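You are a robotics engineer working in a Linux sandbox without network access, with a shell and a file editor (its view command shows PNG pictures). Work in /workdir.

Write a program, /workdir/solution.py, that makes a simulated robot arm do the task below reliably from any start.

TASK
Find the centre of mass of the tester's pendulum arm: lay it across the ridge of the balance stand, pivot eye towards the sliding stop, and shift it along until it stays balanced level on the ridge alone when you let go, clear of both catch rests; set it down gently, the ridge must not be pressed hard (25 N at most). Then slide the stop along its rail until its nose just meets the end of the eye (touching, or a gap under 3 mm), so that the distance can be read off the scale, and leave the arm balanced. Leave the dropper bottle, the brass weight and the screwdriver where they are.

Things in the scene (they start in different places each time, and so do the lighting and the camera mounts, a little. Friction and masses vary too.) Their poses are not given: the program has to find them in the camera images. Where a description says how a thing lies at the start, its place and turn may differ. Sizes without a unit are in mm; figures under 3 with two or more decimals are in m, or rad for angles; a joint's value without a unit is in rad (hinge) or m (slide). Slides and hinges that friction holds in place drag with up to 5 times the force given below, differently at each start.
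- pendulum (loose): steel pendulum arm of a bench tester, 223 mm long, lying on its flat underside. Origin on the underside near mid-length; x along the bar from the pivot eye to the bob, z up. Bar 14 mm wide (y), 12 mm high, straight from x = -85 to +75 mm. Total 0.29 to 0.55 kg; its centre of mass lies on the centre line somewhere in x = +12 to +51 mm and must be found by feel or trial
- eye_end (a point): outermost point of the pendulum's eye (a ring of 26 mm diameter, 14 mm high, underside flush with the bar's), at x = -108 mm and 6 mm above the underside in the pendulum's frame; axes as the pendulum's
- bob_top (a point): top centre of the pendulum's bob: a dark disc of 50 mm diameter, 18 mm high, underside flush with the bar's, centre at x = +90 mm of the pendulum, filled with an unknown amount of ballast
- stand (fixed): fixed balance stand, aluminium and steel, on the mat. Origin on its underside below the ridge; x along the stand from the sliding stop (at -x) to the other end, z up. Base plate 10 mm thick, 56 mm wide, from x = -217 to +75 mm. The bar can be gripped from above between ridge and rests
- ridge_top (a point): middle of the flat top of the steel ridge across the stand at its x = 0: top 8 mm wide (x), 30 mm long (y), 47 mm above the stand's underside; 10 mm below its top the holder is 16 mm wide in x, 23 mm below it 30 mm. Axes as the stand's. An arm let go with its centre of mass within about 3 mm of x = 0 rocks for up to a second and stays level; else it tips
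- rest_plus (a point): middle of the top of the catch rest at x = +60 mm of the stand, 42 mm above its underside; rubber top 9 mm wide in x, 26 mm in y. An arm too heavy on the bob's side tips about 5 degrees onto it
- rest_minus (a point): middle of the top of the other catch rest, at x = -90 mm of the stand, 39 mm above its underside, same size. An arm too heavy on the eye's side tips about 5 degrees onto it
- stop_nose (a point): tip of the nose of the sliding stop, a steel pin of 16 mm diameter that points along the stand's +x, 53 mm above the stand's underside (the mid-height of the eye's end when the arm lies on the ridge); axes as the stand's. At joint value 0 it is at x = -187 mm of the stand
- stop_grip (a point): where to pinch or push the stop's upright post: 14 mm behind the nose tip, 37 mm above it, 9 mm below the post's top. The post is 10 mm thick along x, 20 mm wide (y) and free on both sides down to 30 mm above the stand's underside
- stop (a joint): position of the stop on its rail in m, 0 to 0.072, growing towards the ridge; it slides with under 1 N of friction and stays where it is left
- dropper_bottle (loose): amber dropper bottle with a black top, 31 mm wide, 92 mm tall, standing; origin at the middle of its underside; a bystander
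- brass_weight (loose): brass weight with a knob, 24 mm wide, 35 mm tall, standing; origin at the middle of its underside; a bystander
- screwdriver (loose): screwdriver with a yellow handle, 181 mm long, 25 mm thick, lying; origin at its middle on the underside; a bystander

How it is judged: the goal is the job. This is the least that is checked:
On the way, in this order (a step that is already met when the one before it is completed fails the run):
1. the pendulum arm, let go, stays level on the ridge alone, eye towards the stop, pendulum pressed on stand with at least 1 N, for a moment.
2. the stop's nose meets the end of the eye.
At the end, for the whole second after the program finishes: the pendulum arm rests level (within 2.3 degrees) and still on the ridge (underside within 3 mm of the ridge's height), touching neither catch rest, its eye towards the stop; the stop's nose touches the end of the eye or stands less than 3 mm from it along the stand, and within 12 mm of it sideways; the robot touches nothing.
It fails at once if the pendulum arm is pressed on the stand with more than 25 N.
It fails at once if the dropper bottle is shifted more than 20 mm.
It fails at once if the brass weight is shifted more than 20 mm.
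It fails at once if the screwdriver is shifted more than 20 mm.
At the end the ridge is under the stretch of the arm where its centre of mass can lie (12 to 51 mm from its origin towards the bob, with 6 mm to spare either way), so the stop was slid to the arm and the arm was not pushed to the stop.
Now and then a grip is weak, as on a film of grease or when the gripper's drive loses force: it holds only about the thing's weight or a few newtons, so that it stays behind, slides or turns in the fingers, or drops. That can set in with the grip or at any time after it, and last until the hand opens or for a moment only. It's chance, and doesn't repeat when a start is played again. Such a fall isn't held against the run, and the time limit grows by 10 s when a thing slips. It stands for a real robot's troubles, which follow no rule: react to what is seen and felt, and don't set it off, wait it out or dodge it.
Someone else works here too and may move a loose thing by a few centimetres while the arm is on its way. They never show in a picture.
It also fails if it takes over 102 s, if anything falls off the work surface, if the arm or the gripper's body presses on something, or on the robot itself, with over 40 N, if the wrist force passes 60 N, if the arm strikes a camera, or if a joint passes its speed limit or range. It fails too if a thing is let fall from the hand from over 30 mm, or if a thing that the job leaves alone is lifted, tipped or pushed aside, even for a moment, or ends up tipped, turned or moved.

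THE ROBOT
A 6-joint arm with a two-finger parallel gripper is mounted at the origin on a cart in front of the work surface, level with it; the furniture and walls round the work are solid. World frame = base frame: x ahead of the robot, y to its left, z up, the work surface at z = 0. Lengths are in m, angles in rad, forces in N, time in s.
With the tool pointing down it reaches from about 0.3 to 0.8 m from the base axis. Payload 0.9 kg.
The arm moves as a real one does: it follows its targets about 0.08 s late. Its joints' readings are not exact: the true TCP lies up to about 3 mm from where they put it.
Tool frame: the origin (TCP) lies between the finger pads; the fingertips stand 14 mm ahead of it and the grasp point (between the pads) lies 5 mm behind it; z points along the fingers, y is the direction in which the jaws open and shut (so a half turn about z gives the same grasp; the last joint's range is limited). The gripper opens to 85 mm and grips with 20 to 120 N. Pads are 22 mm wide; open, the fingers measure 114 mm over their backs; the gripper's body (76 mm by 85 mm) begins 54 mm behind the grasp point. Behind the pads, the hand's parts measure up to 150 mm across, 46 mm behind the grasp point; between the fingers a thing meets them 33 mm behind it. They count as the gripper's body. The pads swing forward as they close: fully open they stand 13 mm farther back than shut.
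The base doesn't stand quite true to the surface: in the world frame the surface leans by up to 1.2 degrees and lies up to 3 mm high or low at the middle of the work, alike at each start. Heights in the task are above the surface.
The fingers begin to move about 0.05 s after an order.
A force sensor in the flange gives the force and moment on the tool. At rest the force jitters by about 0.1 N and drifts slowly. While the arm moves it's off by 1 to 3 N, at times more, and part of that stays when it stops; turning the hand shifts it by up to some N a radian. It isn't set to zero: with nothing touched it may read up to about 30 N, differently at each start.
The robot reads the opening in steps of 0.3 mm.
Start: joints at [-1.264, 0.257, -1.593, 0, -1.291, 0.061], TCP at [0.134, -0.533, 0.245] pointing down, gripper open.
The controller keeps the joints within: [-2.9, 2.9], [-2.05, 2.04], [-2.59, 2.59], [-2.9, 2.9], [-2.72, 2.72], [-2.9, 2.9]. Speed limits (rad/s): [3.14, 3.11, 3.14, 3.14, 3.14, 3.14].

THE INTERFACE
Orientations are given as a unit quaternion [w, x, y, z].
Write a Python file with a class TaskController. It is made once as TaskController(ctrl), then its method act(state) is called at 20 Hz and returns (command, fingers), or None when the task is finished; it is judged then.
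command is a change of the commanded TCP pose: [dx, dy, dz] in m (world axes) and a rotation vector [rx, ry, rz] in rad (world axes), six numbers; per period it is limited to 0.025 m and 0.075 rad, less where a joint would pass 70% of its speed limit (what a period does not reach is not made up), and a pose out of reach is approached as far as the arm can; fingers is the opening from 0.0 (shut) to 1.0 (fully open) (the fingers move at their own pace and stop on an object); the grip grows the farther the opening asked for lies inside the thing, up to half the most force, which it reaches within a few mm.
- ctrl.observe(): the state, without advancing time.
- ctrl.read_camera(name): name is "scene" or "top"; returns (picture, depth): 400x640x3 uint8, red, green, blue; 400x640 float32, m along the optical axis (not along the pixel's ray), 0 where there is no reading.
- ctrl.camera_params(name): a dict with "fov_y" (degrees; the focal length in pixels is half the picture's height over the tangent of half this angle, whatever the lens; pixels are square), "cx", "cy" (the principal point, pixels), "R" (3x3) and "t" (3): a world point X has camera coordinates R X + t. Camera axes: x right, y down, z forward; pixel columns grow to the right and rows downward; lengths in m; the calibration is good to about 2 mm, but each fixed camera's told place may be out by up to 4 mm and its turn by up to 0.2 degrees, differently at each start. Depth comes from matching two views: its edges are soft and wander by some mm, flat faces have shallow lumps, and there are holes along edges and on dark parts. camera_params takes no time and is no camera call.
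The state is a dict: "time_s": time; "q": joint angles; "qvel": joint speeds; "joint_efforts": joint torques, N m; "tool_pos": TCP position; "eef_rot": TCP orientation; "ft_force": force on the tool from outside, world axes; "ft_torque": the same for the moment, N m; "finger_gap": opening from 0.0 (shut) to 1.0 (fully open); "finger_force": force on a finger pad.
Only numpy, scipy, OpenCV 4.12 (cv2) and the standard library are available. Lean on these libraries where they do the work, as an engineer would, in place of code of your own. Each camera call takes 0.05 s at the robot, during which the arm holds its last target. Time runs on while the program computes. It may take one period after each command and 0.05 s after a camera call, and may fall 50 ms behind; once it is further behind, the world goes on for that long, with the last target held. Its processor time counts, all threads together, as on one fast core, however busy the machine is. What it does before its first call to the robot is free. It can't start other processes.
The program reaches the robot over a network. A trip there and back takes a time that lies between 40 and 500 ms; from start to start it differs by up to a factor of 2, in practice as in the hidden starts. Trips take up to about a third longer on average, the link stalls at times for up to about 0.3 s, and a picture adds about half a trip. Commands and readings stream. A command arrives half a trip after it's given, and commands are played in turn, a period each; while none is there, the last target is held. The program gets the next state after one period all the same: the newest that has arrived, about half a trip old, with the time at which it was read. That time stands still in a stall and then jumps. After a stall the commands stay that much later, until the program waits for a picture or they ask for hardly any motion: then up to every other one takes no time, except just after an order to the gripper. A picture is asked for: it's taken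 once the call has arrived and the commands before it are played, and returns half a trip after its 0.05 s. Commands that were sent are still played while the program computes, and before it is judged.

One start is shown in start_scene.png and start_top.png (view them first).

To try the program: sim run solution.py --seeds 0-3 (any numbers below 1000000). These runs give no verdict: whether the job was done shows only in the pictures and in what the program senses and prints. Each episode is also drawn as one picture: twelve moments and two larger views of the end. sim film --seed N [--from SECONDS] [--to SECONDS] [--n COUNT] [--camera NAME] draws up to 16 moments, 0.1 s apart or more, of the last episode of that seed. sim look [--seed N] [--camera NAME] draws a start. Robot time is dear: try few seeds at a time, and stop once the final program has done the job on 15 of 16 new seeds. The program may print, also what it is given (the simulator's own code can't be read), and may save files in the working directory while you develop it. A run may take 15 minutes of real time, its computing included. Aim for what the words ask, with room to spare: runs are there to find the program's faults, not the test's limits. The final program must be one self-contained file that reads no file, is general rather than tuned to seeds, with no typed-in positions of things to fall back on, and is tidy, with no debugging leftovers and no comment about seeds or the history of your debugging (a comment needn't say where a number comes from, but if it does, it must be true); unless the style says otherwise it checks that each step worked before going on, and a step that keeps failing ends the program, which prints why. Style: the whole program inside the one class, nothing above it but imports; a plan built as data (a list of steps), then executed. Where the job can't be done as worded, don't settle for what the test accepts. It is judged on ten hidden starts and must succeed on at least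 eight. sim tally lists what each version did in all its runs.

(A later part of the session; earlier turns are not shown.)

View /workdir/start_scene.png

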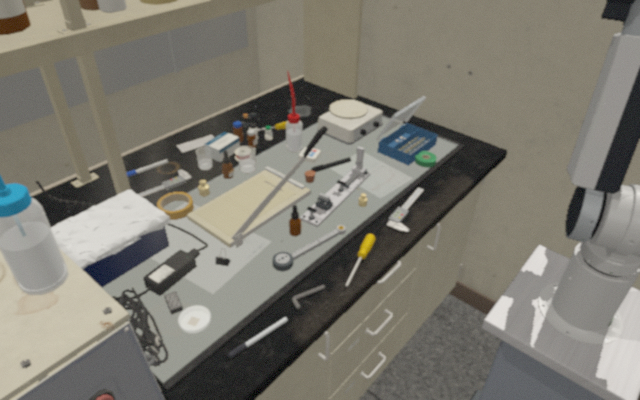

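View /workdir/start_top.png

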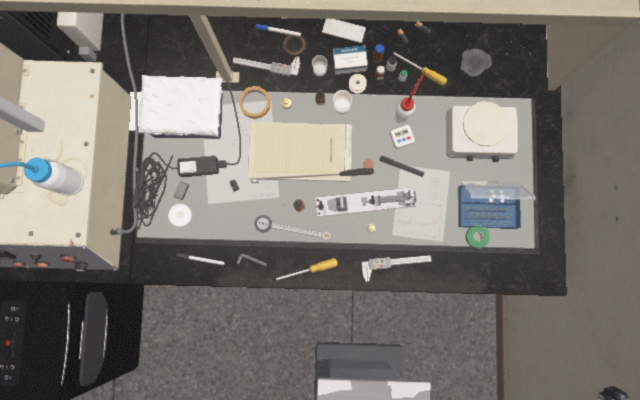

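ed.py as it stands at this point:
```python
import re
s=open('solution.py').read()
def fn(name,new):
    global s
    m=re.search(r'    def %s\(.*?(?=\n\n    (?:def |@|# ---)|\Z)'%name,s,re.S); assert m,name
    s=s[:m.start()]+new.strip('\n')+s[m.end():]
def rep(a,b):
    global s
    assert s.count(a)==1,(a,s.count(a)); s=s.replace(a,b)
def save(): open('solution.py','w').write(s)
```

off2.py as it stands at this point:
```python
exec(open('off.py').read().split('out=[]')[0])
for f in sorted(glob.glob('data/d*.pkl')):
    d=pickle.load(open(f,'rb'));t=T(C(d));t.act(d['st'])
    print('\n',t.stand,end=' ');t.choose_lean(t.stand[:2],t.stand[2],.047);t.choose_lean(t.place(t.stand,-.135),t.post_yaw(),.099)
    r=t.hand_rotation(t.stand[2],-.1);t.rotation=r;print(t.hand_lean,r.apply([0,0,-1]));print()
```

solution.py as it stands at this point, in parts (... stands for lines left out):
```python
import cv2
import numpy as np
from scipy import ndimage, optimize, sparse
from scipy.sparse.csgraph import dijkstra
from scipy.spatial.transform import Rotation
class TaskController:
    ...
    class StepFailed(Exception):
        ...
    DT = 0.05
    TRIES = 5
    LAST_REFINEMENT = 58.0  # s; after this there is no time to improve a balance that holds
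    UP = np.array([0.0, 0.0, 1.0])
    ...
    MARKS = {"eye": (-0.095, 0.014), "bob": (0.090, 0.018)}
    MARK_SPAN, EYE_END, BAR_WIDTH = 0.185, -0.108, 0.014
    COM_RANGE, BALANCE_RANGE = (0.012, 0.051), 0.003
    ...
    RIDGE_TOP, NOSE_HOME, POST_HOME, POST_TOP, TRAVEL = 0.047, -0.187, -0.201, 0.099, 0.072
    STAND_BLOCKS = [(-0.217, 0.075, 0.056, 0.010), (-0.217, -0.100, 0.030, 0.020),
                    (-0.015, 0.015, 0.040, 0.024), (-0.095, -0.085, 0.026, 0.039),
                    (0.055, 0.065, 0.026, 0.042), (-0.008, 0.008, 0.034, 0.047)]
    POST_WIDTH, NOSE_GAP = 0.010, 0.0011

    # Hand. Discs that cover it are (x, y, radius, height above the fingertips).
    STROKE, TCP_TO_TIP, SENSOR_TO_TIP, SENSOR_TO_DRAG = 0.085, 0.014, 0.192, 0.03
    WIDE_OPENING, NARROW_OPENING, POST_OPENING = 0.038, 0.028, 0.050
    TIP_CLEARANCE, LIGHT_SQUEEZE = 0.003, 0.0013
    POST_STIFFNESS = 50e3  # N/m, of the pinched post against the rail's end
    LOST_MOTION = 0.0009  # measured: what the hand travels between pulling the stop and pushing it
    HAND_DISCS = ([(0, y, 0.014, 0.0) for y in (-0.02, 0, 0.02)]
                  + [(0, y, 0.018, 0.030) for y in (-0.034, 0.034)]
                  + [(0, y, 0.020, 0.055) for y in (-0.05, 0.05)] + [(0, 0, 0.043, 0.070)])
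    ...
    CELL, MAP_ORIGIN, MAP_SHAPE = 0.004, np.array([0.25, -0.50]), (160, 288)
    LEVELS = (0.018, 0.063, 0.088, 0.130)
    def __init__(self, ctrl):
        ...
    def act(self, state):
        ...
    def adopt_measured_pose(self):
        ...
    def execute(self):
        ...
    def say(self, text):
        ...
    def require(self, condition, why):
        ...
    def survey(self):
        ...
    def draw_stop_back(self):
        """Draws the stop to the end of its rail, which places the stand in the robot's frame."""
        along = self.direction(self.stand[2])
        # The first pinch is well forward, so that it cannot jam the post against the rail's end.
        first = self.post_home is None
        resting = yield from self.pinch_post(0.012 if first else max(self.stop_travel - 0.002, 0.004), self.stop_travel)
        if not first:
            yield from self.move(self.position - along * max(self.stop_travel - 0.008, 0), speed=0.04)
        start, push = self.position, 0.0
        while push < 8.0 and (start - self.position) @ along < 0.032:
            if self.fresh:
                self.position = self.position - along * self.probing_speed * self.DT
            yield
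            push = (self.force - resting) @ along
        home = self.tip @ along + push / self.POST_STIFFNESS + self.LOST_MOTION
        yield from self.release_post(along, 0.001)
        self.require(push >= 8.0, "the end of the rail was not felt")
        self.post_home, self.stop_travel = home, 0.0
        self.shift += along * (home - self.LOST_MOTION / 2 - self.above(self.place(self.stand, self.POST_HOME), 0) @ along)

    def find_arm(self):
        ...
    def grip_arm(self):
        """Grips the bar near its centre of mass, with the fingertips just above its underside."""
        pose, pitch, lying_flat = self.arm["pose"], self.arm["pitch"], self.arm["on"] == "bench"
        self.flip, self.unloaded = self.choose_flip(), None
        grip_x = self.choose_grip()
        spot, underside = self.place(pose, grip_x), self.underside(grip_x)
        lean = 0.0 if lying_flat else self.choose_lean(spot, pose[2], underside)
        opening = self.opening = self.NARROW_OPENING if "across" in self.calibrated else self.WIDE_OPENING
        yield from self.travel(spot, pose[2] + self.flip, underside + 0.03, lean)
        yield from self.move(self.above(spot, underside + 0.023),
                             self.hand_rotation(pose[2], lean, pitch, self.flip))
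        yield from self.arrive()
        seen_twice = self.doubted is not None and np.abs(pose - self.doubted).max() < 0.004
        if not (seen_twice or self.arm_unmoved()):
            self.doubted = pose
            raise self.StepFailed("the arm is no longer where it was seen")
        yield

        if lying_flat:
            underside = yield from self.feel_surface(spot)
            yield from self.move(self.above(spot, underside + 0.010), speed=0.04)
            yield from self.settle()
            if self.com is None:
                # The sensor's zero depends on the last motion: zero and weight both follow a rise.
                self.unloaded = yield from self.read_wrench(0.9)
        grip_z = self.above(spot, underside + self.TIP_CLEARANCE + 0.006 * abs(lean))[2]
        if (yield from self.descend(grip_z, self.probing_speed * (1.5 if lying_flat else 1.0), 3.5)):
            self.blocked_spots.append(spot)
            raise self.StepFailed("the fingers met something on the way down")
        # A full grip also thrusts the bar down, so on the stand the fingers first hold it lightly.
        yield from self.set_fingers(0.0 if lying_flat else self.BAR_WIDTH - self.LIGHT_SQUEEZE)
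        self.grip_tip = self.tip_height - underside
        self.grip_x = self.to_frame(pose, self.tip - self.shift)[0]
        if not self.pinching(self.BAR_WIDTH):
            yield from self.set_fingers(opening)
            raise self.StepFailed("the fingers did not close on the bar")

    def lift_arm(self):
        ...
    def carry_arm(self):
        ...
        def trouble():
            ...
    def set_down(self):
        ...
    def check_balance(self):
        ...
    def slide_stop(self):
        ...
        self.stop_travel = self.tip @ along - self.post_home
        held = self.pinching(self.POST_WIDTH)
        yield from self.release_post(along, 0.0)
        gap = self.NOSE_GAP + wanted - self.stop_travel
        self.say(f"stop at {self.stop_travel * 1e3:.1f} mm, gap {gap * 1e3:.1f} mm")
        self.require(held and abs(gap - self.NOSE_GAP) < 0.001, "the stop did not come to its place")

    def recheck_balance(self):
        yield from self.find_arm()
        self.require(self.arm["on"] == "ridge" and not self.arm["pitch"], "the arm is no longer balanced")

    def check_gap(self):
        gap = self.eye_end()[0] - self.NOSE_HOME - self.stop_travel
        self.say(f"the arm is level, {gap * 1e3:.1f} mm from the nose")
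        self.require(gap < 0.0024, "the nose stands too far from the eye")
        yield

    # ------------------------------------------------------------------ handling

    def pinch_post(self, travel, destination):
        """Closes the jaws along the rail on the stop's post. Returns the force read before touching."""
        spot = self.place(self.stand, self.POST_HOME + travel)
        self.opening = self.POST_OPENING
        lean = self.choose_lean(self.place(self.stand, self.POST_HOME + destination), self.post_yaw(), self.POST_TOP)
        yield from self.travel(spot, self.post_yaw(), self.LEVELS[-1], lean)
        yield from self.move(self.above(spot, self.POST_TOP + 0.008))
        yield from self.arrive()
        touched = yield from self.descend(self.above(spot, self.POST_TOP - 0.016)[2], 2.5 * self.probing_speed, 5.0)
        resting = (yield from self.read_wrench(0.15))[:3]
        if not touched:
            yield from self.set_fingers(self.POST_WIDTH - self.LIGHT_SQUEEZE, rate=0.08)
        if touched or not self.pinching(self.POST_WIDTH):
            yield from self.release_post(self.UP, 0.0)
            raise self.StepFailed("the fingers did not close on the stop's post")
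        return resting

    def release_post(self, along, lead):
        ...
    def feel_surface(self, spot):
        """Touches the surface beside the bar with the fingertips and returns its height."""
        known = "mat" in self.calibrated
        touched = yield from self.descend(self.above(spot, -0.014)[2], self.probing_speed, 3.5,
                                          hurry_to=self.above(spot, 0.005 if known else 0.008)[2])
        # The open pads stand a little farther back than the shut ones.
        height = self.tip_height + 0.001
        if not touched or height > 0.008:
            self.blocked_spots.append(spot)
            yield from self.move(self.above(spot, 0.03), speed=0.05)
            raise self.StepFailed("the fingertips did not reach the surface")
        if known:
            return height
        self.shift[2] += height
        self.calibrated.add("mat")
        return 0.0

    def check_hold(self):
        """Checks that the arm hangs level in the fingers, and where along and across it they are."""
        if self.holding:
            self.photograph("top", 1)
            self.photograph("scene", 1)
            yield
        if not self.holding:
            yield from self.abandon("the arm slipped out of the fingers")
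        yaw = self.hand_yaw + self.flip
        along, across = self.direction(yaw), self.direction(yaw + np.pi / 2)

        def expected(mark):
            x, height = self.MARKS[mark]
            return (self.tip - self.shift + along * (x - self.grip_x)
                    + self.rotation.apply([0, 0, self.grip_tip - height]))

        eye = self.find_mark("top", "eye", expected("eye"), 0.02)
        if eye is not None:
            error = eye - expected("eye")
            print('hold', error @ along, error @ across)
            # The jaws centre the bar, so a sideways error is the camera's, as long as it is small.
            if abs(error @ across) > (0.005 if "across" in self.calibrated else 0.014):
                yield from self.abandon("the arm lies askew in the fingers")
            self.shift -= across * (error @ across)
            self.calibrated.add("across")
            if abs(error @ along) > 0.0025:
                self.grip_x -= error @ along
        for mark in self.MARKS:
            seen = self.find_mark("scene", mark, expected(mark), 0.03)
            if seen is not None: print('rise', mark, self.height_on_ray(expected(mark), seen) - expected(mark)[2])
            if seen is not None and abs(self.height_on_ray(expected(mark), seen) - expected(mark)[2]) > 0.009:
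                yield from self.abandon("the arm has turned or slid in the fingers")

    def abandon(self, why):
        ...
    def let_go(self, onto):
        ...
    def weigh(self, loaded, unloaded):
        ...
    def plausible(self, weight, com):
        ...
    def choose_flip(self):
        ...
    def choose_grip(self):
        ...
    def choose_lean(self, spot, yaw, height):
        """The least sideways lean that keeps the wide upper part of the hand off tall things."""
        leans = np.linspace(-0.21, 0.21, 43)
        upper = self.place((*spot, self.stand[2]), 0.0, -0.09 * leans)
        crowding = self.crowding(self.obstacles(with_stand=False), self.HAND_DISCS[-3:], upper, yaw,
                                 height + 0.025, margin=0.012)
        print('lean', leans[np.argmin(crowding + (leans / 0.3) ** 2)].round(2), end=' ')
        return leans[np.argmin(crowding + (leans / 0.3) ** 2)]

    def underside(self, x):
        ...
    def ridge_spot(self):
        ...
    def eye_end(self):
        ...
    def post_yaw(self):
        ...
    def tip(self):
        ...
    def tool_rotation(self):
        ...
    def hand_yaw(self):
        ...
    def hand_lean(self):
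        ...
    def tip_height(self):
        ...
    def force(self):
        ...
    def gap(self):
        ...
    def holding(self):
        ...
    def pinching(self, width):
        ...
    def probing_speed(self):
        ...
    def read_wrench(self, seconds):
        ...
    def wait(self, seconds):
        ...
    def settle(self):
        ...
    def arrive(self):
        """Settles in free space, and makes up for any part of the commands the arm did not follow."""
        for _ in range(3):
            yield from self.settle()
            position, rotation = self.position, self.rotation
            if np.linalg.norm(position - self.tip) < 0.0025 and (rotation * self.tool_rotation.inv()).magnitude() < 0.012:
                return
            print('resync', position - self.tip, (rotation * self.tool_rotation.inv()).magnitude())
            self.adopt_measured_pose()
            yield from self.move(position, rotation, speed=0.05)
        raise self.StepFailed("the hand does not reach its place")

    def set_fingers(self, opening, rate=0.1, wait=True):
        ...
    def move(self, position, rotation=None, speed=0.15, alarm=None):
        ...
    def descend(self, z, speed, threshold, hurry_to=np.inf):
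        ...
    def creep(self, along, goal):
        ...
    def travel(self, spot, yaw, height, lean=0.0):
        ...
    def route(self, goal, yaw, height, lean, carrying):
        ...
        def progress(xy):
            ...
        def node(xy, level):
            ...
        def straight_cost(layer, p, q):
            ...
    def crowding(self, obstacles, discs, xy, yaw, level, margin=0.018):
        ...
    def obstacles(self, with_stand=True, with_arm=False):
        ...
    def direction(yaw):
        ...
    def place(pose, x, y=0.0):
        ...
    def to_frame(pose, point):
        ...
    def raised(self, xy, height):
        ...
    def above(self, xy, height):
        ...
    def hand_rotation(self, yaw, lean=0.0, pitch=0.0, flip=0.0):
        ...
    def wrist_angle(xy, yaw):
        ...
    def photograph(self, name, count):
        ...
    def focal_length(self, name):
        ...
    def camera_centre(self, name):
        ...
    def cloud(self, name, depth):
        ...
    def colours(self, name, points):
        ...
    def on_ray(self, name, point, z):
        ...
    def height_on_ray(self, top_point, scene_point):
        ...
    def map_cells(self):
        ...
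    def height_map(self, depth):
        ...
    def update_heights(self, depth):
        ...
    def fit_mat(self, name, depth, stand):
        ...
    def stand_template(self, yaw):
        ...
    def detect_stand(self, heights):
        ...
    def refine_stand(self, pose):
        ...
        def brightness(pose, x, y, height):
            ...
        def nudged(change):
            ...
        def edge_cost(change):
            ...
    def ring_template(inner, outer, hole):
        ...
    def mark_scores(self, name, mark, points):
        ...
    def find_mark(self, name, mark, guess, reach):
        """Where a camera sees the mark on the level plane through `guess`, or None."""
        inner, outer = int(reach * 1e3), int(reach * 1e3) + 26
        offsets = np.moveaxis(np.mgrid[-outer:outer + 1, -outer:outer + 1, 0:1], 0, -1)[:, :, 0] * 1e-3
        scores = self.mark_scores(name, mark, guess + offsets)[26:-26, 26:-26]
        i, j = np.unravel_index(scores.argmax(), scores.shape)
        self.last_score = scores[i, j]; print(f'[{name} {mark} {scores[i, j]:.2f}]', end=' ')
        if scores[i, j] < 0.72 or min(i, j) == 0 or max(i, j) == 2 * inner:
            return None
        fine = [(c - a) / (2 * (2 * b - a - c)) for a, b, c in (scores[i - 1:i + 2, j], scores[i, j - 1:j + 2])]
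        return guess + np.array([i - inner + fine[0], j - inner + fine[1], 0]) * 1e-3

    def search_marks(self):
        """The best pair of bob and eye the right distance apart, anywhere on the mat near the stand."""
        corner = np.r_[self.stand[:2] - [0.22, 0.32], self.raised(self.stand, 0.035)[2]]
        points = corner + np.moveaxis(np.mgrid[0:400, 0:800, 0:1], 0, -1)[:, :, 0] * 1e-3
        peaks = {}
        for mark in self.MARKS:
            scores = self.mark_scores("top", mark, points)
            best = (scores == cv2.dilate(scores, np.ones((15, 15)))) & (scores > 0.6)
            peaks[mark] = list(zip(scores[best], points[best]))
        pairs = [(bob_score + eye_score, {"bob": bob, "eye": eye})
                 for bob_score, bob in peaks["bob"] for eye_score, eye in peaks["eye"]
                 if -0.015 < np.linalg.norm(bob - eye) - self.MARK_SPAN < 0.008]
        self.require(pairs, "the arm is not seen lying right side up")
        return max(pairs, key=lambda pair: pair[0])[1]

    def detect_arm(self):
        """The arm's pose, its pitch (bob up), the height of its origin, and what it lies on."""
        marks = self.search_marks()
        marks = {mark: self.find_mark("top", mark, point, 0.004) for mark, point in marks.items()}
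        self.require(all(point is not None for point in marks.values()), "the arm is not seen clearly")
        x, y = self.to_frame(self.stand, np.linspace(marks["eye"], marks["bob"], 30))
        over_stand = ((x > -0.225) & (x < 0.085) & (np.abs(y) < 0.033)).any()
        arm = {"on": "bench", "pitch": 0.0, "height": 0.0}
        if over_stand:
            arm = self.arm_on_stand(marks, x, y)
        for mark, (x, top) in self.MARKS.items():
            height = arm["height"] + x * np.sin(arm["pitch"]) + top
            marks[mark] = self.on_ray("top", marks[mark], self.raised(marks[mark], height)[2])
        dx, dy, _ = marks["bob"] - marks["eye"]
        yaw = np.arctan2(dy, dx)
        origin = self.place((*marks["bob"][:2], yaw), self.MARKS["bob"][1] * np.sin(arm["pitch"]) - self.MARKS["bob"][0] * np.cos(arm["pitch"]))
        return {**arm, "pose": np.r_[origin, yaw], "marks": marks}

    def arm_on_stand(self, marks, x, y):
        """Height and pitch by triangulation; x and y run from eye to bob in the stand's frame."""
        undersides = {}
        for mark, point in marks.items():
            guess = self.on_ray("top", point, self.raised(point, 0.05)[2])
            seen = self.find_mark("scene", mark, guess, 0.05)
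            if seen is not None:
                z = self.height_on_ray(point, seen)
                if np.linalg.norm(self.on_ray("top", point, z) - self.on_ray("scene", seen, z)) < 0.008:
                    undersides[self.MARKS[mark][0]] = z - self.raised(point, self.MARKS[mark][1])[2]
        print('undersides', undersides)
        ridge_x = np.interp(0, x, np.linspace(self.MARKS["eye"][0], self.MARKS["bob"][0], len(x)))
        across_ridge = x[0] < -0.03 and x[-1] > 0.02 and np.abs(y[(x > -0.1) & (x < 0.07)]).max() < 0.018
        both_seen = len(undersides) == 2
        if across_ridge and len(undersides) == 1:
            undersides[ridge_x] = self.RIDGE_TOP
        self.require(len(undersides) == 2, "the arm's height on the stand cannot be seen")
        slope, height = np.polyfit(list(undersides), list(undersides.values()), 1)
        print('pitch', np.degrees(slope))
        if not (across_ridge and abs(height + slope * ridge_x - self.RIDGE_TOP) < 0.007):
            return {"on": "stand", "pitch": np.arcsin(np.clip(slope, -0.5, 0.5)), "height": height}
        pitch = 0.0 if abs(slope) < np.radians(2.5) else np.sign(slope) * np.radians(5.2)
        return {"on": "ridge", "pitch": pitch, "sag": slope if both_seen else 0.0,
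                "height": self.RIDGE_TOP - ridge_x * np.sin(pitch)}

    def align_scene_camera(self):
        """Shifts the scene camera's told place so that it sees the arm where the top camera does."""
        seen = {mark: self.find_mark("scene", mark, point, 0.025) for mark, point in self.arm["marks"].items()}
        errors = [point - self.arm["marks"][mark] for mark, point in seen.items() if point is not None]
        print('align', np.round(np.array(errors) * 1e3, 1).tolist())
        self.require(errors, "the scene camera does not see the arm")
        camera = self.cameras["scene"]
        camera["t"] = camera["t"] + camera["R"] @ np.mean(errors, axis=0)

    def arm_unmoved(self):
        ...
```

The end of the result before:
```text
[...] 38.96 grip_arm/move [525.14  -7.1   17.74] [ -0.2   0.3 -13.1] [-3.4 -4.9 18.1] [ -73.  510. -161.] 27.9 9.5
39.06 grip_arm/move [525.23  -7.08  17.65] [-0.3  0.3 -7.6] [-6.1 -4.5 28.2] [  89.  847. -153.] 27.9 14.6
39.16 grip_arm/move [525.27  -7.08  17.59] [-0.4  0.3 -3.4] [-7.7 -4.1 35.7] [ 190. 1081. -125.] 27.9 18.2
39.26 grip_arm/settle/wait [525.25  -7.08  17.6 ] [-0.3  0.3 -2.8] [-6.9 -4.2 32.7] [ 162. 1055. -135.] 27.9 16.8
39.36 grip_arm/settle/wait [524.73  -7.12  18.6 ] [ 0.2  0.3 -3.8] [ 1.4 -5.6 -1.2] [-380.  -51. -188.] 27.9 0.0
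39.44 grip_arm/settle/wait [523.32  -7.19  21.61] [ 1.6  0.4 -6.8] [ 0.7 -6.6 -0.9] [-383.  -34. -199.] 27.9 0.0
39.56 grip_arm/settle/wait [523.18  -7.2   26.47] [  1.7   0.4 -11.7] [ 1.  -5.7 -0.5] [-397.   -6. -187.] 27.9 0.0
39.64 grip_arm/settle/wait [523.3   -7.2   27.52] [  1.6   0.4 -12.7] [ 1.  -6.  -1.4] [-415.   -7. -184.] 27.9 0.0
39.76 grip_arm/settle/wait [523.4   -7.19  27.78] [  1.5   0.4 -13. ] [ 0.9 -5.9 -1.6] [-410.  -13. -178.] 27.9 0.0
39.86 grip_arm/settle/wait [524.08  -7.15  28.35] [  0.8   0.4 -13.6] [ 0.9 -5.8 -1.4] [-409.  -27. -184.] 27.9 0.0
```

```bash
cd /workdir; cat > e7.py <<'E'
from ed import *
import ed,re
rep("        self.last_score = scores[i, j]; print(f'[{name} {mark} {scores[i, j]:.2f}]', end=' ')\n","")
ed.s=re.sub(r"(?m)^ +(if seen is not None: )?print\('.*\n","",ed.s)
rep('''        known = "mat" in self.calibrated
''','');rep("0.005 if known else 0.008","0.009");rep("        if known:\n",'        if "mat" in self.calibrated:\n')
rep('''            seen = self.find_mark("scene", mark, expected(mark), 0.03)
            if seen is not None and abs(self.height_on_ray(expected(mark), seen) - expected(mark)[2]) > 0.009:
''','''            z = self.triangulate(mark, expected(mark), 0.03)
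            if z is not None and abs(z - expected(mark)[2]) > 0.009:
''')
rep('''            guess = self.on_ray("top", point, self.raised(point, 0.05)[2])
            seen = self.find_mark("scene", mark, guess, 0.05)
            if seen is not None:
                z = self.height_on_ray(point, seen)
                if np.linalg.norm(self.on_ray("top", point, z) - self.on_ray("scene", seen, z)) < 0.008:
                    undersides[self.MARKS[mark][0]] = z - self.raised(point, self.MARKS[mark][1])[2]
''','''            z = self.triangulate(mark, self.on_ray("top", point, self.raised(point, 0.05)[2]), 0.05)
            if z is not None:
                undersides[self.MARKS[mark][0]] = z - self.raised(point, self.MARKS[mark][1])[2]
''')
m=re.search(r'    def height_on_ray.*?\n\n',ed.s,re.S);ed.s=ed.s[:m.start()]+ed.s[m.end():]
rep('''    def search_marks(self):''','''    def triangulate(self, mark, point, reach):
        """The z at which the scene camera sees the mark on the top camera's ray through `point`, or None."""
        seen = self.find_mark("scene", mark, point, reach)
        if seen is None:
            return None
        top, scene = self.camera_centre("top"), self.camera_centre("scene")
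        rays = np.column_stack([point - top, scene - seen])
        lengths = np.linalg.lstsq(rays, scene - top, rcond=None)[0]
        miss = np.linalg.norm(rays @ lengths - (scene - top))
        return top[2] + lengths[0] * rays[2, 0] if miss < 0.008 else None

    def search_marks(self):''')
rep('''        camera = self.cameras["scene"]
''','''        if np.linalg.norm(errors[0] - errors[-1]) > 0.005:
            errors = [min(errors, key=np.linalg.norm)]
        camera = self.cameras["scene"]
''')
rep('''        origin = self.place((*marks["bob"][:2], yaw), self.MARKS["bob"][1] * np.sin(arm["pitch"]) - self.MARKS["bob"][0] * np.cos(arm["pitch"]))
''','''        bob_x, bob_top = self.MARKS["bob"]
        origin = self.place((*marks["bob"][:2], yaw), bob_top * np.sin(arm["pitch"]) - bob_x * np.cos(arm["pitch"]))
''')
rep('''        resting = yield from self.pinch_post(0.012 if first else max(self.stop_travel - 0.002, 0.004), self.stop_travel)
''','''        pinch_at = 0.012 if first else max(self.stop_travel - 0.002, 0.004)
        resting = yield from self.pinch_post(pinch_at, self.stop_travel)
''')
rep('''        self.shift += along * (home - self.LOST_MOTION / 2 - self.above(self.place(self.stand, self.POST_HOME), 0) @ along)
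''','''        seen = self.above(self.place(self.stand, self.POST_HOME), 0) @ along
        self.shift += along * (home - self.LOST_MOTION / 2 - seen)
''')
rep('''            if np.linalg.norm(position - self.tip) < 0.0025 and (rotation * self.tool_rotation.inv()).magnitude() < 0.012:
''','''            turned_off = (rotation * self.tool_rotation.inv()).magnitude()
            if np.linalg.norm(position - self.tip) < 0.0025 and turned_off < 0.012:
''')
rep("        return leans[np.argmin(crowding + (leans / 0.3) ** 2)]","        return leans[np.argmin(crowding + (leans / 0.3) ** 2)]")
rep("    STROKE, TCP_TO_TIP, SENSOR_TO_TIP, SENSOR_TO_DRAG = 0.085, 0.014, 0.192, 0.03\n","    STROKE, TCP_TO_TIP, SENSOR_TO_TIP = 0.085, 0.014, 0.192\n    SENSOR_TO_DRAG = 0.03  # lever with which the sensor's stray sideways force shows in its moment\n")
rep("    def recheck_balance(self):\n",'    def recheck_balance(self):\n        """Stands clear and looks whether moving the stop has disturbed the arm."""\n')
rep("    def check_gap(self):\n",'    def check_gap(self):\n        """Compares where the eye is seen now with where the stop was left."""\n')
rep('''    def pinch_post(self, travel, destination):
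        """Closes the jaws along the rail on the stop's post. Returns the force read before touching."""''','''    def pinch_post(self, travel, farthest):
        """Closes the jaws along the rail on the stop's post, which centres itself at `travel`.

        `farthest` is the most travel the hand needs room for. Returns the force read before touching.
        """''')
rep("self.POST_HOME + destination","self.POST_HOME + farthest")
rep('''        self.require(gap < 0.0024, "the nose stands too far from the eye")
        yield
''','''        self.require(gap < 0.0024, "the nose stands too far from the eye")
        yield
''')
save()
E
python3 e7.py; grep -n "print(" solution.py; awk 'length>120{print FILENAME": "FNR": "length}' solution.py; python3 off2.py | tail -3; sed -n 238,560p solution.py
```

```bash
cd /workdir; sim run solution.py --seeds 100-103
```

```text
124:        print(f"{self.state['time_s']:5.1f} s  {text}")

 [0.5849 0.0315 1.4391] -0.10000000000000014 [-0.099   0.0131  0.995 ]

            self.com = np.clip(com, *self.COM_RANGE)
        elif self.com is None:
            self.com = np.mean(self.COM_RANGE)

    def carry_arm(self):
        """Carries the arm, low and round the bystanders, until its centre of mass is over the ridge."""
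        resting = self.force

        def trouble():
            return not self.holding or np.linalg.norm(self.force - resting) > 8.0

        spot, way_back = self.ridge_spot(), []
        lean = self.choose_lean(spot, self.stand[2], self.RIDGE_TOP)
        for corner in self.route(spot, self.stand[2] + self.flip, self.RIDGE_TOP + 0.01, lean, carrying=True):
            way_back.append((self.position, self.rotation))
            if not (yield from self.move(*corner, 0.13, trouble)):
                while way_back and self.holding:
                    yield from self.move(*way_back.pop(), 0.13, lambda: not self.holding)
                yield from self.abandon("the arm slipped or met something on the way")
        yield from self.settle()
        yield from self.check_hold()

    def set_down(self):
        """Lowers the arm until the ridge is felt to carry it, and lets go slowly."""
        low_edge = self.BAR_WIDTH / 2 * abs(self.hand_lean)
        seated = self.above(self.ridge_spot(), self.RIDGE_TOP + self.grip_tip + low_edge)
        yield from self.move(np.r_[seated[:2], self.position[2]], speed=0.03)
        early = yield from self.descend(seated[2] + 0.0035, self.probing_speed, 3.5)
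        if early:
            yield from self.move(self.position + 0.007 * self.UP, speed=0.03)
            yield from self.settle()
        loaded = yield from self.read_wrench(0.6)
        if not self.holding:
            yield from self.abandon("the arm slipped out of the fingers")
        touched = yield from self.descend(seated[2] - 0.005, 0.3 * self.probing_speed, 2.0)
        yield from self.wait(self.lag / 2)
        height_error = self.tip[2] - seated[2]
        clean = self.holding and touched and not early and abs(height_error) < 0.004
        if clean and "ridge" not in self.calibrated:
            self.shift[2] += height_error
            self.calibrated.add("ridge")
        yield from self.let_go("ridge")
        self.require(touched, "the ridge was not felt")
        # Letting go weighs the arm a second time, which helps if it has to be laid again.
        weight, com = self.weigh(loaded, (yield from self.read_wrench(0.6)))
        if clean and self.plausible(weight, com):
            self.com = (self.com + com) / 2

    def check_balance(self):
        """Looks whether the arm stays level; the way it tips narrows down its centre of mass."""
        yield from self.find_arm()
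        self.require(self.arm["on"] == "ridge", "the arm does not lie along the stand")
        ridge_x = self.to_frame(self.arm["pose"], self.stand)[0]
        pitch, sag = self.arm["pitch"], self.arm["sag"]
        self.say(f"ridge under x = {ridge_x * 1e3:.1f} mm, bob end {np.degrees(pitch or sag):+.1f} degrees up")
        if pitch:
            self.com_bounds[int(pitch > 0)] = ridge_x - np.sign(pitch) * self.BALANCE_RANGE
            low, high = self.com_bounds
            if low > high:
                low, high = self.com_bounds = [high - 0.001, low + 0.001]
            margin = min(0.0015, (high - low) / 2)
            self.com = float(np.clip(self.com, low + margin, high - margin))
            raise self.StepFailed("the arm tipped onto a catch rest")
        if abs(sag) > np.radians(1.1) and self.state["time_s"] < self.LAST_REFINEMENT:
            self.com = ridge_x - np.sign(sag) * self.BALANCE_RANGE
            raise self.StepFailed("the arm is only just balanced")
        self.com = ridge_x
        self.require(abs(self.eye_end()[1]) < 0.006, "the eye is not in line with the stop")

    def slide_stop(self):
        """Slides the stop until its nose stands just short of the end of the eye."""
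        along = self.direction(self.stand[2])
        wanted = self.eye_end()[0] - self.NOSE_GAP - self.NOSE_HOME
        self.require(0 < wanted < self.TRAVEL, "the eye is out of the stop's reach")
        yield from self.pinch_post(min(self.stop_travel + 0.004, wanted - 0.004), wanted)
        yield from self.creep(along, self.post_home + wanted)
        self.stop_travel = self.tip @ along - self.post_home
        held = self.pinching(self.POST_WIDTH)
        yield from self.release_post(along, 0.0)
        gap = self.NOSE_GAP + wanted - self.stop_travel
        self.say(f"stop at {self.stop_travel * 1e3:.1f} mm, gap {gap * 1e3:.1f} mm")
        self.require(held and abs(gap - self.NOSE_GAP) < 0.001, "the stop did not come to its place")

    def recheck_balance(self):
        """Stands clear and looks whether moving the stop has disturbed the arm."""
        yield from self.find_arm()
        self.require(self.arm["on"] == "ridge" and not self.arm["pitch"], "the arm is no longer balanced")

    def check_gap(self):
        """Compares where the eye is seen now with where the stop was left."""
        gap = self.eye_end()[0] - self.NOSE_HOME - self.stop_travel
        self.say(f"the arm is level, {gap * 1e3:.1f} mm from the nose")
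        self.require(gap < 0.0024, "the nose stands too far from the eye")
        yield

    # ------------------------------------------------------------------ handling

    def pinch_post(self, travel, farthest):
        """Closes the jaws along the rail on the stop's post, which centres itself at `travel`.

        `farthest` is the most travel the hand needs room for. Returns the force read before touching.
        """
        spot = self.place(self.stand, self.POST_HOME + travel)
        self.opening = self.POST_OPENING
        lean = self.choose_lean(self.place(self.stand, self.POST_HOME + farthest), self.post_yaw(), self.POST_TOP)
        yield from self.travel(spot, self.post_yaw(), self.LEVELS[-1], lean)
        yield from self.move(self.above(spot, self.POST_TOP + 0.008))
        yield from self.arrive()
        touched = yield from self.descend(self.above(spot, self.POST_TOP - 0.016)[2], 2.5 * self.probing_speed, 5.0)
        resting = (yield from self.read_wrench(0.15))[:3]
        if not touched:
            yield from self.set_fingers(self.POST_WIDTH - self.LIGHT_SQUEEZE, rate=0.08)
        if touched or not self.pinching(self.POST_WIDTH):
            yield from self.release_post(self.UP, 0.0)
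            raise self.StepFailed("the fingers did not close on the stop's post")
        return resting

    def release_post(self, along, lead):
        """Takes the strain off the post, so that it stays put, opens the jaws and rises clear."""
        self.position = self.position + along * ((self.tip - self.position) @ along + lead)
        yield from self.wait(0.25)
        self.opening = 0.035
        yield from self.wait(0.3)
        yield from self.move(self.above(self.position - self.shift, self.LEVELS[-1]))

    def feel_surface(self, spot):
        """Touches the surface beside the bar with the fingertips and returns its height."""
        touched = yield from self.descend(self.above(spot, -0.014)[2], self.probing_speed, 3.5,
                                          hurry_to=self.above(spot, 0.009)[2])
        # The open pads stand a little farther back than the shut ones.
        height = self.tip_height + 0.001
        if not touched or height > 0.008:
            self.blocked_spots.append(spot)
            yield from self.move(self.above(spot, 0.03), speed=0.05)
            raise self.StepFailed("the fingertips did not reach the surface")
        if "mat" in self.calibrated:
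            return height
        self.shift[2] += height
        self.calibrated.add("mat")
        return 0.0

    def check_hold(self):
        """Checks that the arm hangs level in the fingers, and where along and across it they are."""
        if self.holding:
            self.photograph("top", 1)
            self.photograph("scene", 1)
            yield
        if not self.holding:
            yield from self.abandon("the arm slipped out of the fingers")
        yaw = self.hand_yaw + self.flip
        along, across = self.direction(yaw), self.direction(yaw + np.pi / 2)

        def expected(mark):
            x, height = self.MARKS[mark]
            return (self.tip - self.shift + along * (x - self.grip_x)
                    + self.rotation.apply([0, 0, self.grip_tip - height]))

        eye = self.find_mark("top", "eye", expected("eye"), 0.02)
        if eye is not None:
            error = eye - expected("eye")
            # The jaws centre the bar, so a sideways error is the camera's, as long as it is small.
            if abs(error @ across) > (0.005 if "across" in self.calibrated else 0.014):
                yield from self.abandon("the arm lies askew in the fingers")
            self.shift -= across * (error @ across)
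            self.calibrated.add("across")
            if abs(error @ along) > 0.0025:
                self.grip_x -= error @ along
        for mark in self.MARKS:
            z = self.triangulate(mark, expected(mark), 0.03)
            if z is not None and abs(z - expected(mark)[2]) > 0.009:
                yield from self.abandon("the arm has turned or slid in the fingers")

    def abandon(self, why):
        """Lowers whatever the hand still holds until it is supported, lets go, and fails the step."""
        yield from self.settle()
        if self.holding:
            floor = self.above(self.position - self.shift, -0.008)[2]
            yield from self.descend(floor, 0.7 * self.probing_speed, 2.5)
        yield from self.let_go("bench")
        raise self.StepFailed(why)

    def let_go(self, onto):
        """Opens the fingers slowly and notes where the arm should now lie."""
        yaw = self.hand_yaw + self.flip
        origin = self.place((*(self.position - self.shift)[:2], yaw), -self.grip_x)
        self.arm = {"on": onto, "pose": np.r_[origin, yaw], "pitch": 0.0,
                    "height": self.tip_height - self.grip_tip if self.holding else self.underside(0)}
        if self.holding:
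            self.opening = self.BAR_WIDTH - 0.004
            yield from self.set_fingers(self.BAR_WIDTH + 0.002, rate=0.012, wait=False)
            yield from self.set_fingers(self.NARROW_OPENING, rate=0.06)

    def weigh(self, loaded, unloaded):
        """The held arm's weight and the x of its centre of mass, from two wrench readings."""
        force, moment = np.split(loaded - unloaded, 2)
        weight = max(-force[2], 0.1)
        # Gravity has no sideways part, so that much of the reading is sensor error, moment included.
        moment = moment - np.cross(-self.SENSOR_TO_DRAG * self.UP, force)
        from_sensor = np.array([moment[1], -moment[0], 0.0]) / weight
        # The base leans a little; gravity is square to the mat.
        from_sensor[:2] += self.SENSOR_TO_TIP * self.plane[:2]
        tip_from_sensor = self.tool_rotation.apply([0, 0, self.SENSOR_TO_TIP])
        return weight, self.grip_x + (from_sensor - tip_from_sensor) @ self.direction(self.hand_yaw + self.flip)

    def plausible(self, weight, com):
        return 2.3 < weight < 6.2 and self.COM_RANGE[0] - 0.008 < com < self.COM_RANGE[1] + 0.008

    def choose_flip(self):
        """Which of the two equal grips keeps the last joint farther from its limits."""
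        return min((0.0, np.pi), key=lambda flip: max(
            abs(self.wrist_angle(pose[:2], pose[2] + flip)) for pose in (self.arm["pose"], self.stand)))

    def choose_grip(self):
        """The place on the bar nearest the centre of mass where the hand has room."""
        aim = np.mean(self.COM_RANGE) if self.com is None else self.com
        xs = np.arange(-0.05, 0.048, 0.002)
        spots = self.place(self.arm["pose"], xs)
        obstacles = self.obstacles(with_stand=self.arm["on"] != "ridge")
        cost = ((xs - aim) / 0.02) ** 2 + self.crowding(obstacles, self.HAND_DISCS, spots, self.arm["pose"][2],
                                                        self.underside(aim) + self.TIP_CLEARANCE)
        for blocked in self.blocked_spots:
            cost += 10 * (np.linalg.norm(spots - blocked, axis=1) < 0.015)
        return xs[np.argmin(cost)]

    def choose_lean(self, spot, yaw, height):
        """The least sideways lean that keeps the wide upper part of the hand off tall things."""
        leans = np.linspace(-0.21, 0.21, 43)
        upper = self.place((*spot, self.stand[2]), 0.0, -0.09 * leans)
        crowding = self.crowding(self.obstacles(with_stand=False), self.HAND_DISCS[-3:], upper, yaw,
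                                 height + 0.025, margin=0.012)
        return leans[np.argmin(crowding + (leans / 0.3) ** 2)]

    def underside(self, x):
        return self.arm["height"] + x * np.sin(self.arm["pitch"])

    def ridge_spot(self):
        return self.place(self.stand, self.grip_x - self.com)

    def eye_end(self):
        """The end of the eye in the stand's frame."""
        return self.to_frame(self.stand, self.place(self.arm["pose"], self.EYE_END))

    def post_yaw(self):
        post = self.place(self.stand, self.POST_HOME)
        return min((self.stand[2] + np.pi / 2, self.stand[2] - np.pi / 2),
                   key=lambda yaw: abs(self.wrist_angle(post, yaw)))

    # ------------------------------------------------------------------ the robot's readings

    @property
    def tip(self):
        """The point between the fingertips; self.position is its target."""
        return self.state["tool_pos"] + self.tool_rotation.apply([0, 0, self.TCP_TO_TIP])

    @property
    def tool_rotation(self):
        return Rotation.from_quat(np.roll(self.state["eef_rot"], -1))

    @property
    def hand_yaw(self):
        x, y, _ = self.rotation.apply([1, 0, 0])
        return np.arctan2(y, x)

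    @property
    def hand_lean(self):
        return np.arcsin(self.rotation.apply([0, 0, 1]) @ self.direction(self.stand[2] + np.pi / 2))

    @property
    def tip_height(self):
        return self.tip[2] - self.above(self.tip - self.shift, 0)[2]

    @property
    def force(self):
        return np.array(self.state["ft_force"])

    @property
    def gap(self):
        return self.state["finger_gap"] * self.STROKE

    @property
    def holding(self):
        return self.gap > 0.004 and self.opening < self.gap

    def pinching(self, width):
        return abs(self.gap - width) < 0.003 and self.state["finger_force"] > 1.0

    @property
    def probing_speed(self):
        """A speed at which the target runs on by only 3 mm before a touch is known and acted on."""
        return 0.003 / self.lag

    def read_wrench(self, seconds):
        readings = []
        while len(readings) < seconds / self.DT:
            yield
            if self.fresh:
                readings.append(np.r_[self.force, self.state["ft_torque"]])
        return np.mean(readings, axis=0)

    # ------------------------------------------------------------------ motion

    def wait(self, seconds):
        end = self.state["time_s"] + seconds
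        while self.state["time_s"] < end:
            yield

    def settle(self):
        """Waits until the commands sent have been played and the hand has come to rest."""
        yield from self.wait(self.lag)
        for _ in range(10):
            before = self.tip
            yield from self.wait(0.09)
            if np.linalg.norm(self.tip - before) < 0.00012:
                return

    def arrive(self):
        """Settles in free space, and makes up for any part of the commands the arm did not follow."""
        for _ in range(3):
            yield from self.settle()
            position, rotation = self.position, self.rotation
            turned_off = (rotation * self.tool_rotation.inv()).magnitude()
            if np.linalg.norm(position - self.tip) < 0.0025 and turned_off < 0.012:
                return
```

```text
seed 100: ran (52.78 s, 0.6 s of it while the program computed)
  peaks (forces smoothed over 0.04 s; joint_speed as a share of its limit): {'wrist_N': 18.78, 'joint_speed': 0.37}
  printed:
     26.5 s  weight 3.73 N, centre of mass at x = 21.3 mm
     39.6 s  ridge under x = 20.1 mm, bob end +0.3 degrees up
     49.3 s  stop at 57.6 mm, gap 1.2 mm
     50.3 s  the arm is level, 1.2 mm from the nose
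     51.3 s  done
seed 101: ran (59.08 s, 0.62 s of it while the program computed)
  peaks (forces smoothed over 0.04 s; joint_speed as a share of its limit): {'wrist_N': 18.34, 'joint_speed': 0.35}
  printed:
     29.4 s  weight 3.95 N, centre of mass at x = 23.4 mm
     44.1 s  ridge under x = 23.0 mm, bob end +0.3 degrees up
     55.4 s  stop at 54.8 mm, gap 1.3 mm
     56.4 s  the arm is level, 1.2 mm from the nose
     57.6 s  done
seed 102: ran (53.2 s, 0.65 s of it while the program computed)
  peaks (forces smoothed over 0.04 s; joint_speed as a share of its limit): {'wrist_N': 18.61, 'joint_speed': 0.34}; upsets: ['pendulum was moved 26 mm at 13.4 s']
  printed:
     27.4 s  weight 3.57 N, centre of mass at x = 27.5 mm
     40.2 s  ridge under x = 27.5 mm, bob end +0.0 degrees up
     49.7 s  stop at 50.3 mm, gap 1.3 mm
     50.7 s  the arm is level, 1.1 mm from the nose
     51.7 s  done
seed 103: ran (58.64 s, 0.58 s of it while the program computed)
  peaks (forces smoothed over 0.04 s; joint_speed as a share of its limit): {'wrist_N': 16.9, 'joint_speed': 0.36}; upsets: ['pendulum was moved 18 mm at 15.5 s']
  printed:
     30.7 s  weight 3.62 N, centre of mass at x = 30.9 mm
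     44.2 s  ridge under x = 30.8 mm, bob end -0.3 degrees up
     55.0 s  stop at 47.0 mm, gap 1.3 mm
     56.0 s  the arm is level, 1.2 mm from the nose
     57.1 s  done
seed 100 drawn, picture: /workdir/pics/film_33_100.png
seed 101 drawn, picture: /workdir/pics/film_33_101.png
seed 102 drawn, picture: /workdir/pics/film_33_102.png
seed 103 drawn, picture: /workdir/pics/film_33_103.png
4 run
```

View /workdir/pics/film_33_103.png

```bash
cd /workdir; cat > e8.py <<'E'
from ed import *
rep('''    def pinching(self, width):
        return abs(self.gap - width) < 0.003 and self.state["finger_force"] > 1.0''','''    def pinching(self, width, play=0.0005):
        """Whether the pads press on a thing of this width, which they dent a little."""
        return -0.003 < self.gap - width < play and self.state["finger_force"] > 1.0''')
rep("self.pinching(self.BAR_WIDTH)","self.pinching(self.BAR_WIDTH, play=0.003)")
rep('''        yield from self.release_post(along, 0.001)
        self.require(push >= 8.0, "the end of the rail was not felt")
''','''        held = self.pinching(self.POST_WIDTH)
        yield from self.release_post(along, 0.001)
        self.stop_travel = 0.0
        self.require(held and push >= 8.0, "the end of the rail was not felt")
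''')
rep("        self.post_home, self.stop_travel = home, 0.0\n","        self.post_home = home\n")
save()
E
python3 e8.py; sim run solution.py --seeds 200-207 | grep -v -E "printed:|drawn"
```

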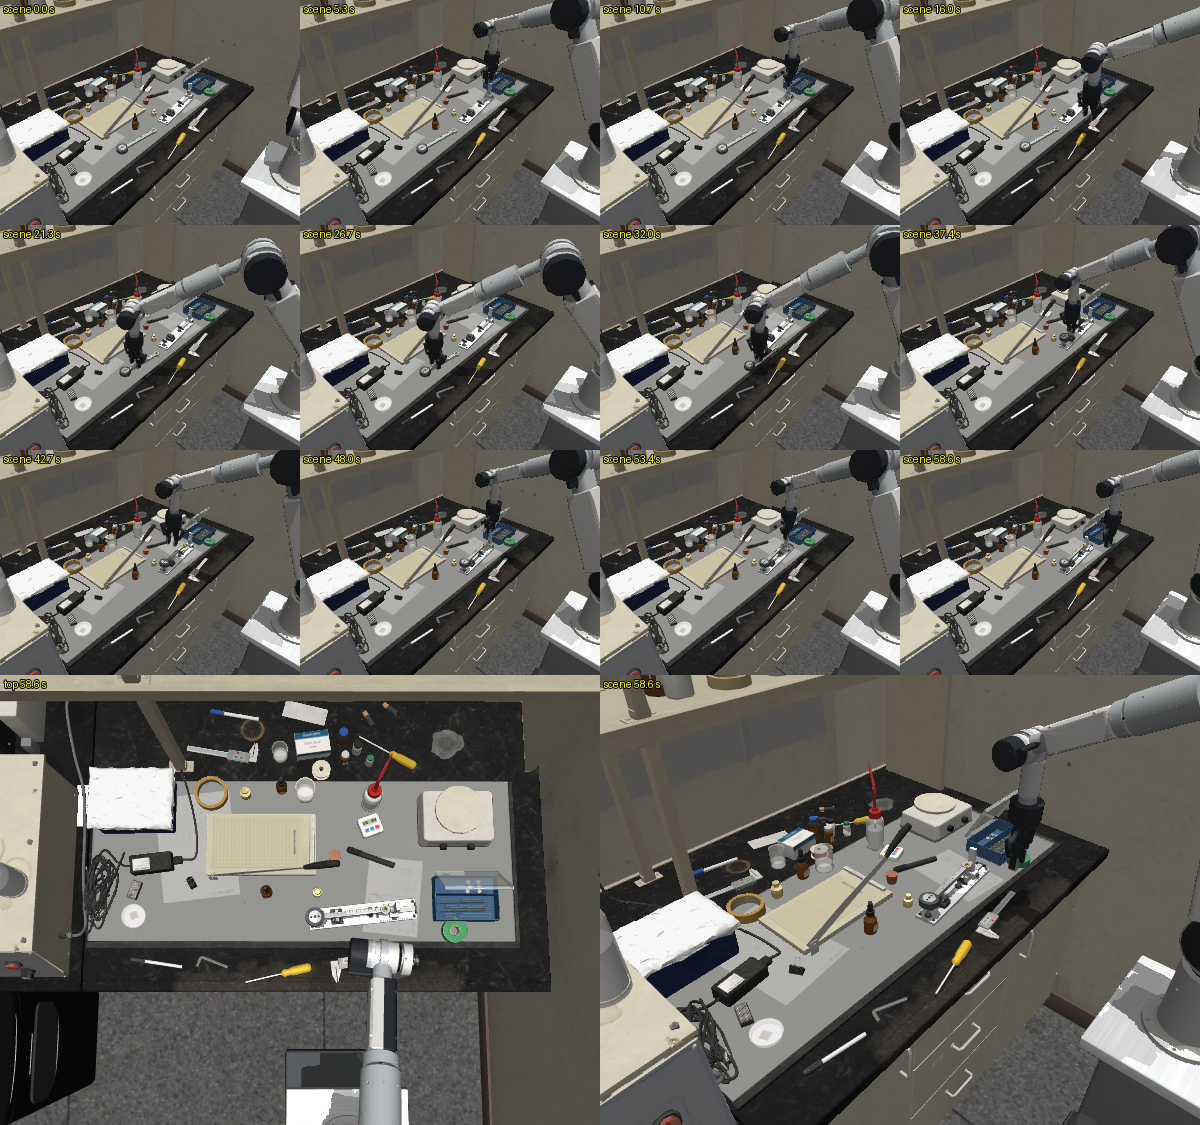

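```text
seed 200: ran (56.97 s, 0.68 s of it while the program computed)
  peaks (forces smoothed over 0.04 s; joint_speed as a share of its limit): {'wrist_N': 18.28, 'joint_speed': 0.36}
     28.8 s  weight 3.73 N, centre of mass at x = 31.6 mm
     43.4 s  ridge under x = 32.8 mm, bob end +0.5 degrees up
     53.3 s  stop at 44.9 mm, gap 1.2 mm
     54.4 s  the arm is level, 1.3 mm from the nose
     55.5 s  done
seed 201: ran (72.23 s, 0.7 s of it while the program computed)
  peaks (forces smoothed over 0.04 s; joint_speed as a share of its limit): {'wrist_N': 18.32, 'joint_speed': 0.38}
     30.6 s  'lift and weigh the arm' failed: the arm has turned or slid in the fingers
     46.0 s  weight 4.68 N, centre of mass at x = 46.6 mm
     59.1 s  ridge under x = 46.8 mm, bob end +1.0 degrees up
     68.6 s  stop at 31.0 mm, gap 1.3 mm
     69.5 s  the arm is level, 1.3 mm from the nose
     70.8 s  done
seed 202: ran (59.67 s, 0.57 s of it while the program computed)
  peaks (forces smoothed over 0.04 s; joint_speed as a share of its limit): {'wrist_N': 17.06, 'joint_speed': 0.36}
     29.6 s  weight 4.64 N, centre of mass at x = 45.9 mm
     44.6 s  ridge under x = 46.3 mm, bob end +0.6 degrees up
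     55.7 s  stop at 31.5 mm, gap 1.3 mm
     56.9 s  the arm is level, 1.2 mm from the nose
     58.2 s  done
seed 203: ran (79.5 s, 0.78 s of it while the program computed)
  peaks (forces smoothed over 0.04 s; joint_speed as a share of its limit): {'wrist_N': 18.82, 'joint_speed': 0.36}; upsets: ['pendulum was moved 23 mm at 15.0 s']
     17.0 s  'grip the arm' failed: the arm is no longer where it was seen
     33.4 s  weight 4.26 N, centre of mass at x = 52.0 mm
     46.7 s  ridge under x = 50.7 mm, bob end +5.2 degrees up
     46.7 s  'check the balance' failed: the arm tipped onto a catch rest
     66.2 s  ridge under x = 47.2 mm, bob end +0.4 degrees up
     76.1 s  stop at 30.6 mm, gap 1.2 mm
     77.1 s  the arm is level, 1.2 mm from the nose
     78.1 s  done
seed 204: ran (68.48 s, 0.68 s of it while the program computed)
  peaks (forces smoothed over 0.04 s; joint_speed as a share of its limit): {'wrist_N': 18.69, 'joint_speed': 0.36}
     26.6 s  'lift and weigh the arm' failed: the arm slipped out of the fingers
     42.4 s  weight 4.60 N, centre of mass at x = 43.8 mm
     55.3 s  ridge under x = 43.1 mm, bob end +0.9 degrees up
     64.9 s  stop at 34.6 mm, gap 1.3 mm
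     65.9 s  the arm is level, 1.3 mm from the nose
     67.0 s  done
seed 205: ran (79.58 s, 0.79 s of it while the program computed)
  peaks (forces smoothed over 0.04 s; joint_speed as a share of its limit): {'wrist_N': 22.56, 'joint_speed': 0.36}; upsets: ['pendulum was moved 21 mm at 14.3 s']
     16.5 s  'grip the arm' failed: the arm is no longer where it was seen
     33.2 s  weight 5.58 N, centre of mass at x = 38.0 mm
     46.2 s  ridge under x = 37.9 mm, bob end -5.2 degrees up
     46.2 s  'check the balance' failed: the arm tipped onto a catch rest
     67.2 s  ridge under x = 42.2 mm, bob end +0.2 degrees up
     76.2 s  stop at 35.6 mm, gap 1.2 mm
     77.1 s  the arm is level, 1.2 mm from the nose
     78.1 s  done
seed 206: ran (57.54 s, 0.66 s of it while the program computed)
  peaks (forces smoothed over 0.04 s; joint_speed as a share of its limit): {'wrist_N': 17.38, 'joint_speed': 0.36}; upsets: ['pendulum was moved 22 mm at 13.4 s']
     15.3 s  'grip the arm' failed: the arm is no longer where it was seen
     30.4 s  weight 5.21 N, centre of mass at x = 40.6 mm
     45.5 s  ridge under x = 40.5 mm, bob end +0.6 degrees up
     54.3 s  stop at 37.2 mm, gap 1.3 mm
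     55.3 s  the arm is level, 1.3 mm from the nose
     56.1 s  done
seed 207: ran (70.54 s, 0.74 s of it while the program computed)
  peaks (forces smoothed over 0.04 s; joint_speed as a share of its limit): {'wrist_N': 19.38, 'joint_speed': 0.36}; upsets: ['pendulum was moved 16 mm at 12.6 s']
     26.7 s  'lift and weigh the arm' failed: the arm slipped out of the fingers
     42.4 s  weight 4.71 N, centre of mass at x = 46.1 mm
     57.0 s  ridge under x = 45.1 mm, bob end +0.3 degrees up
     67.0 s  stop at 32.7 mm, gap 1.2 mm
     68.0 s  the arm is level, 1.2 mm from the nose
     69.1 s  done
8 run
```

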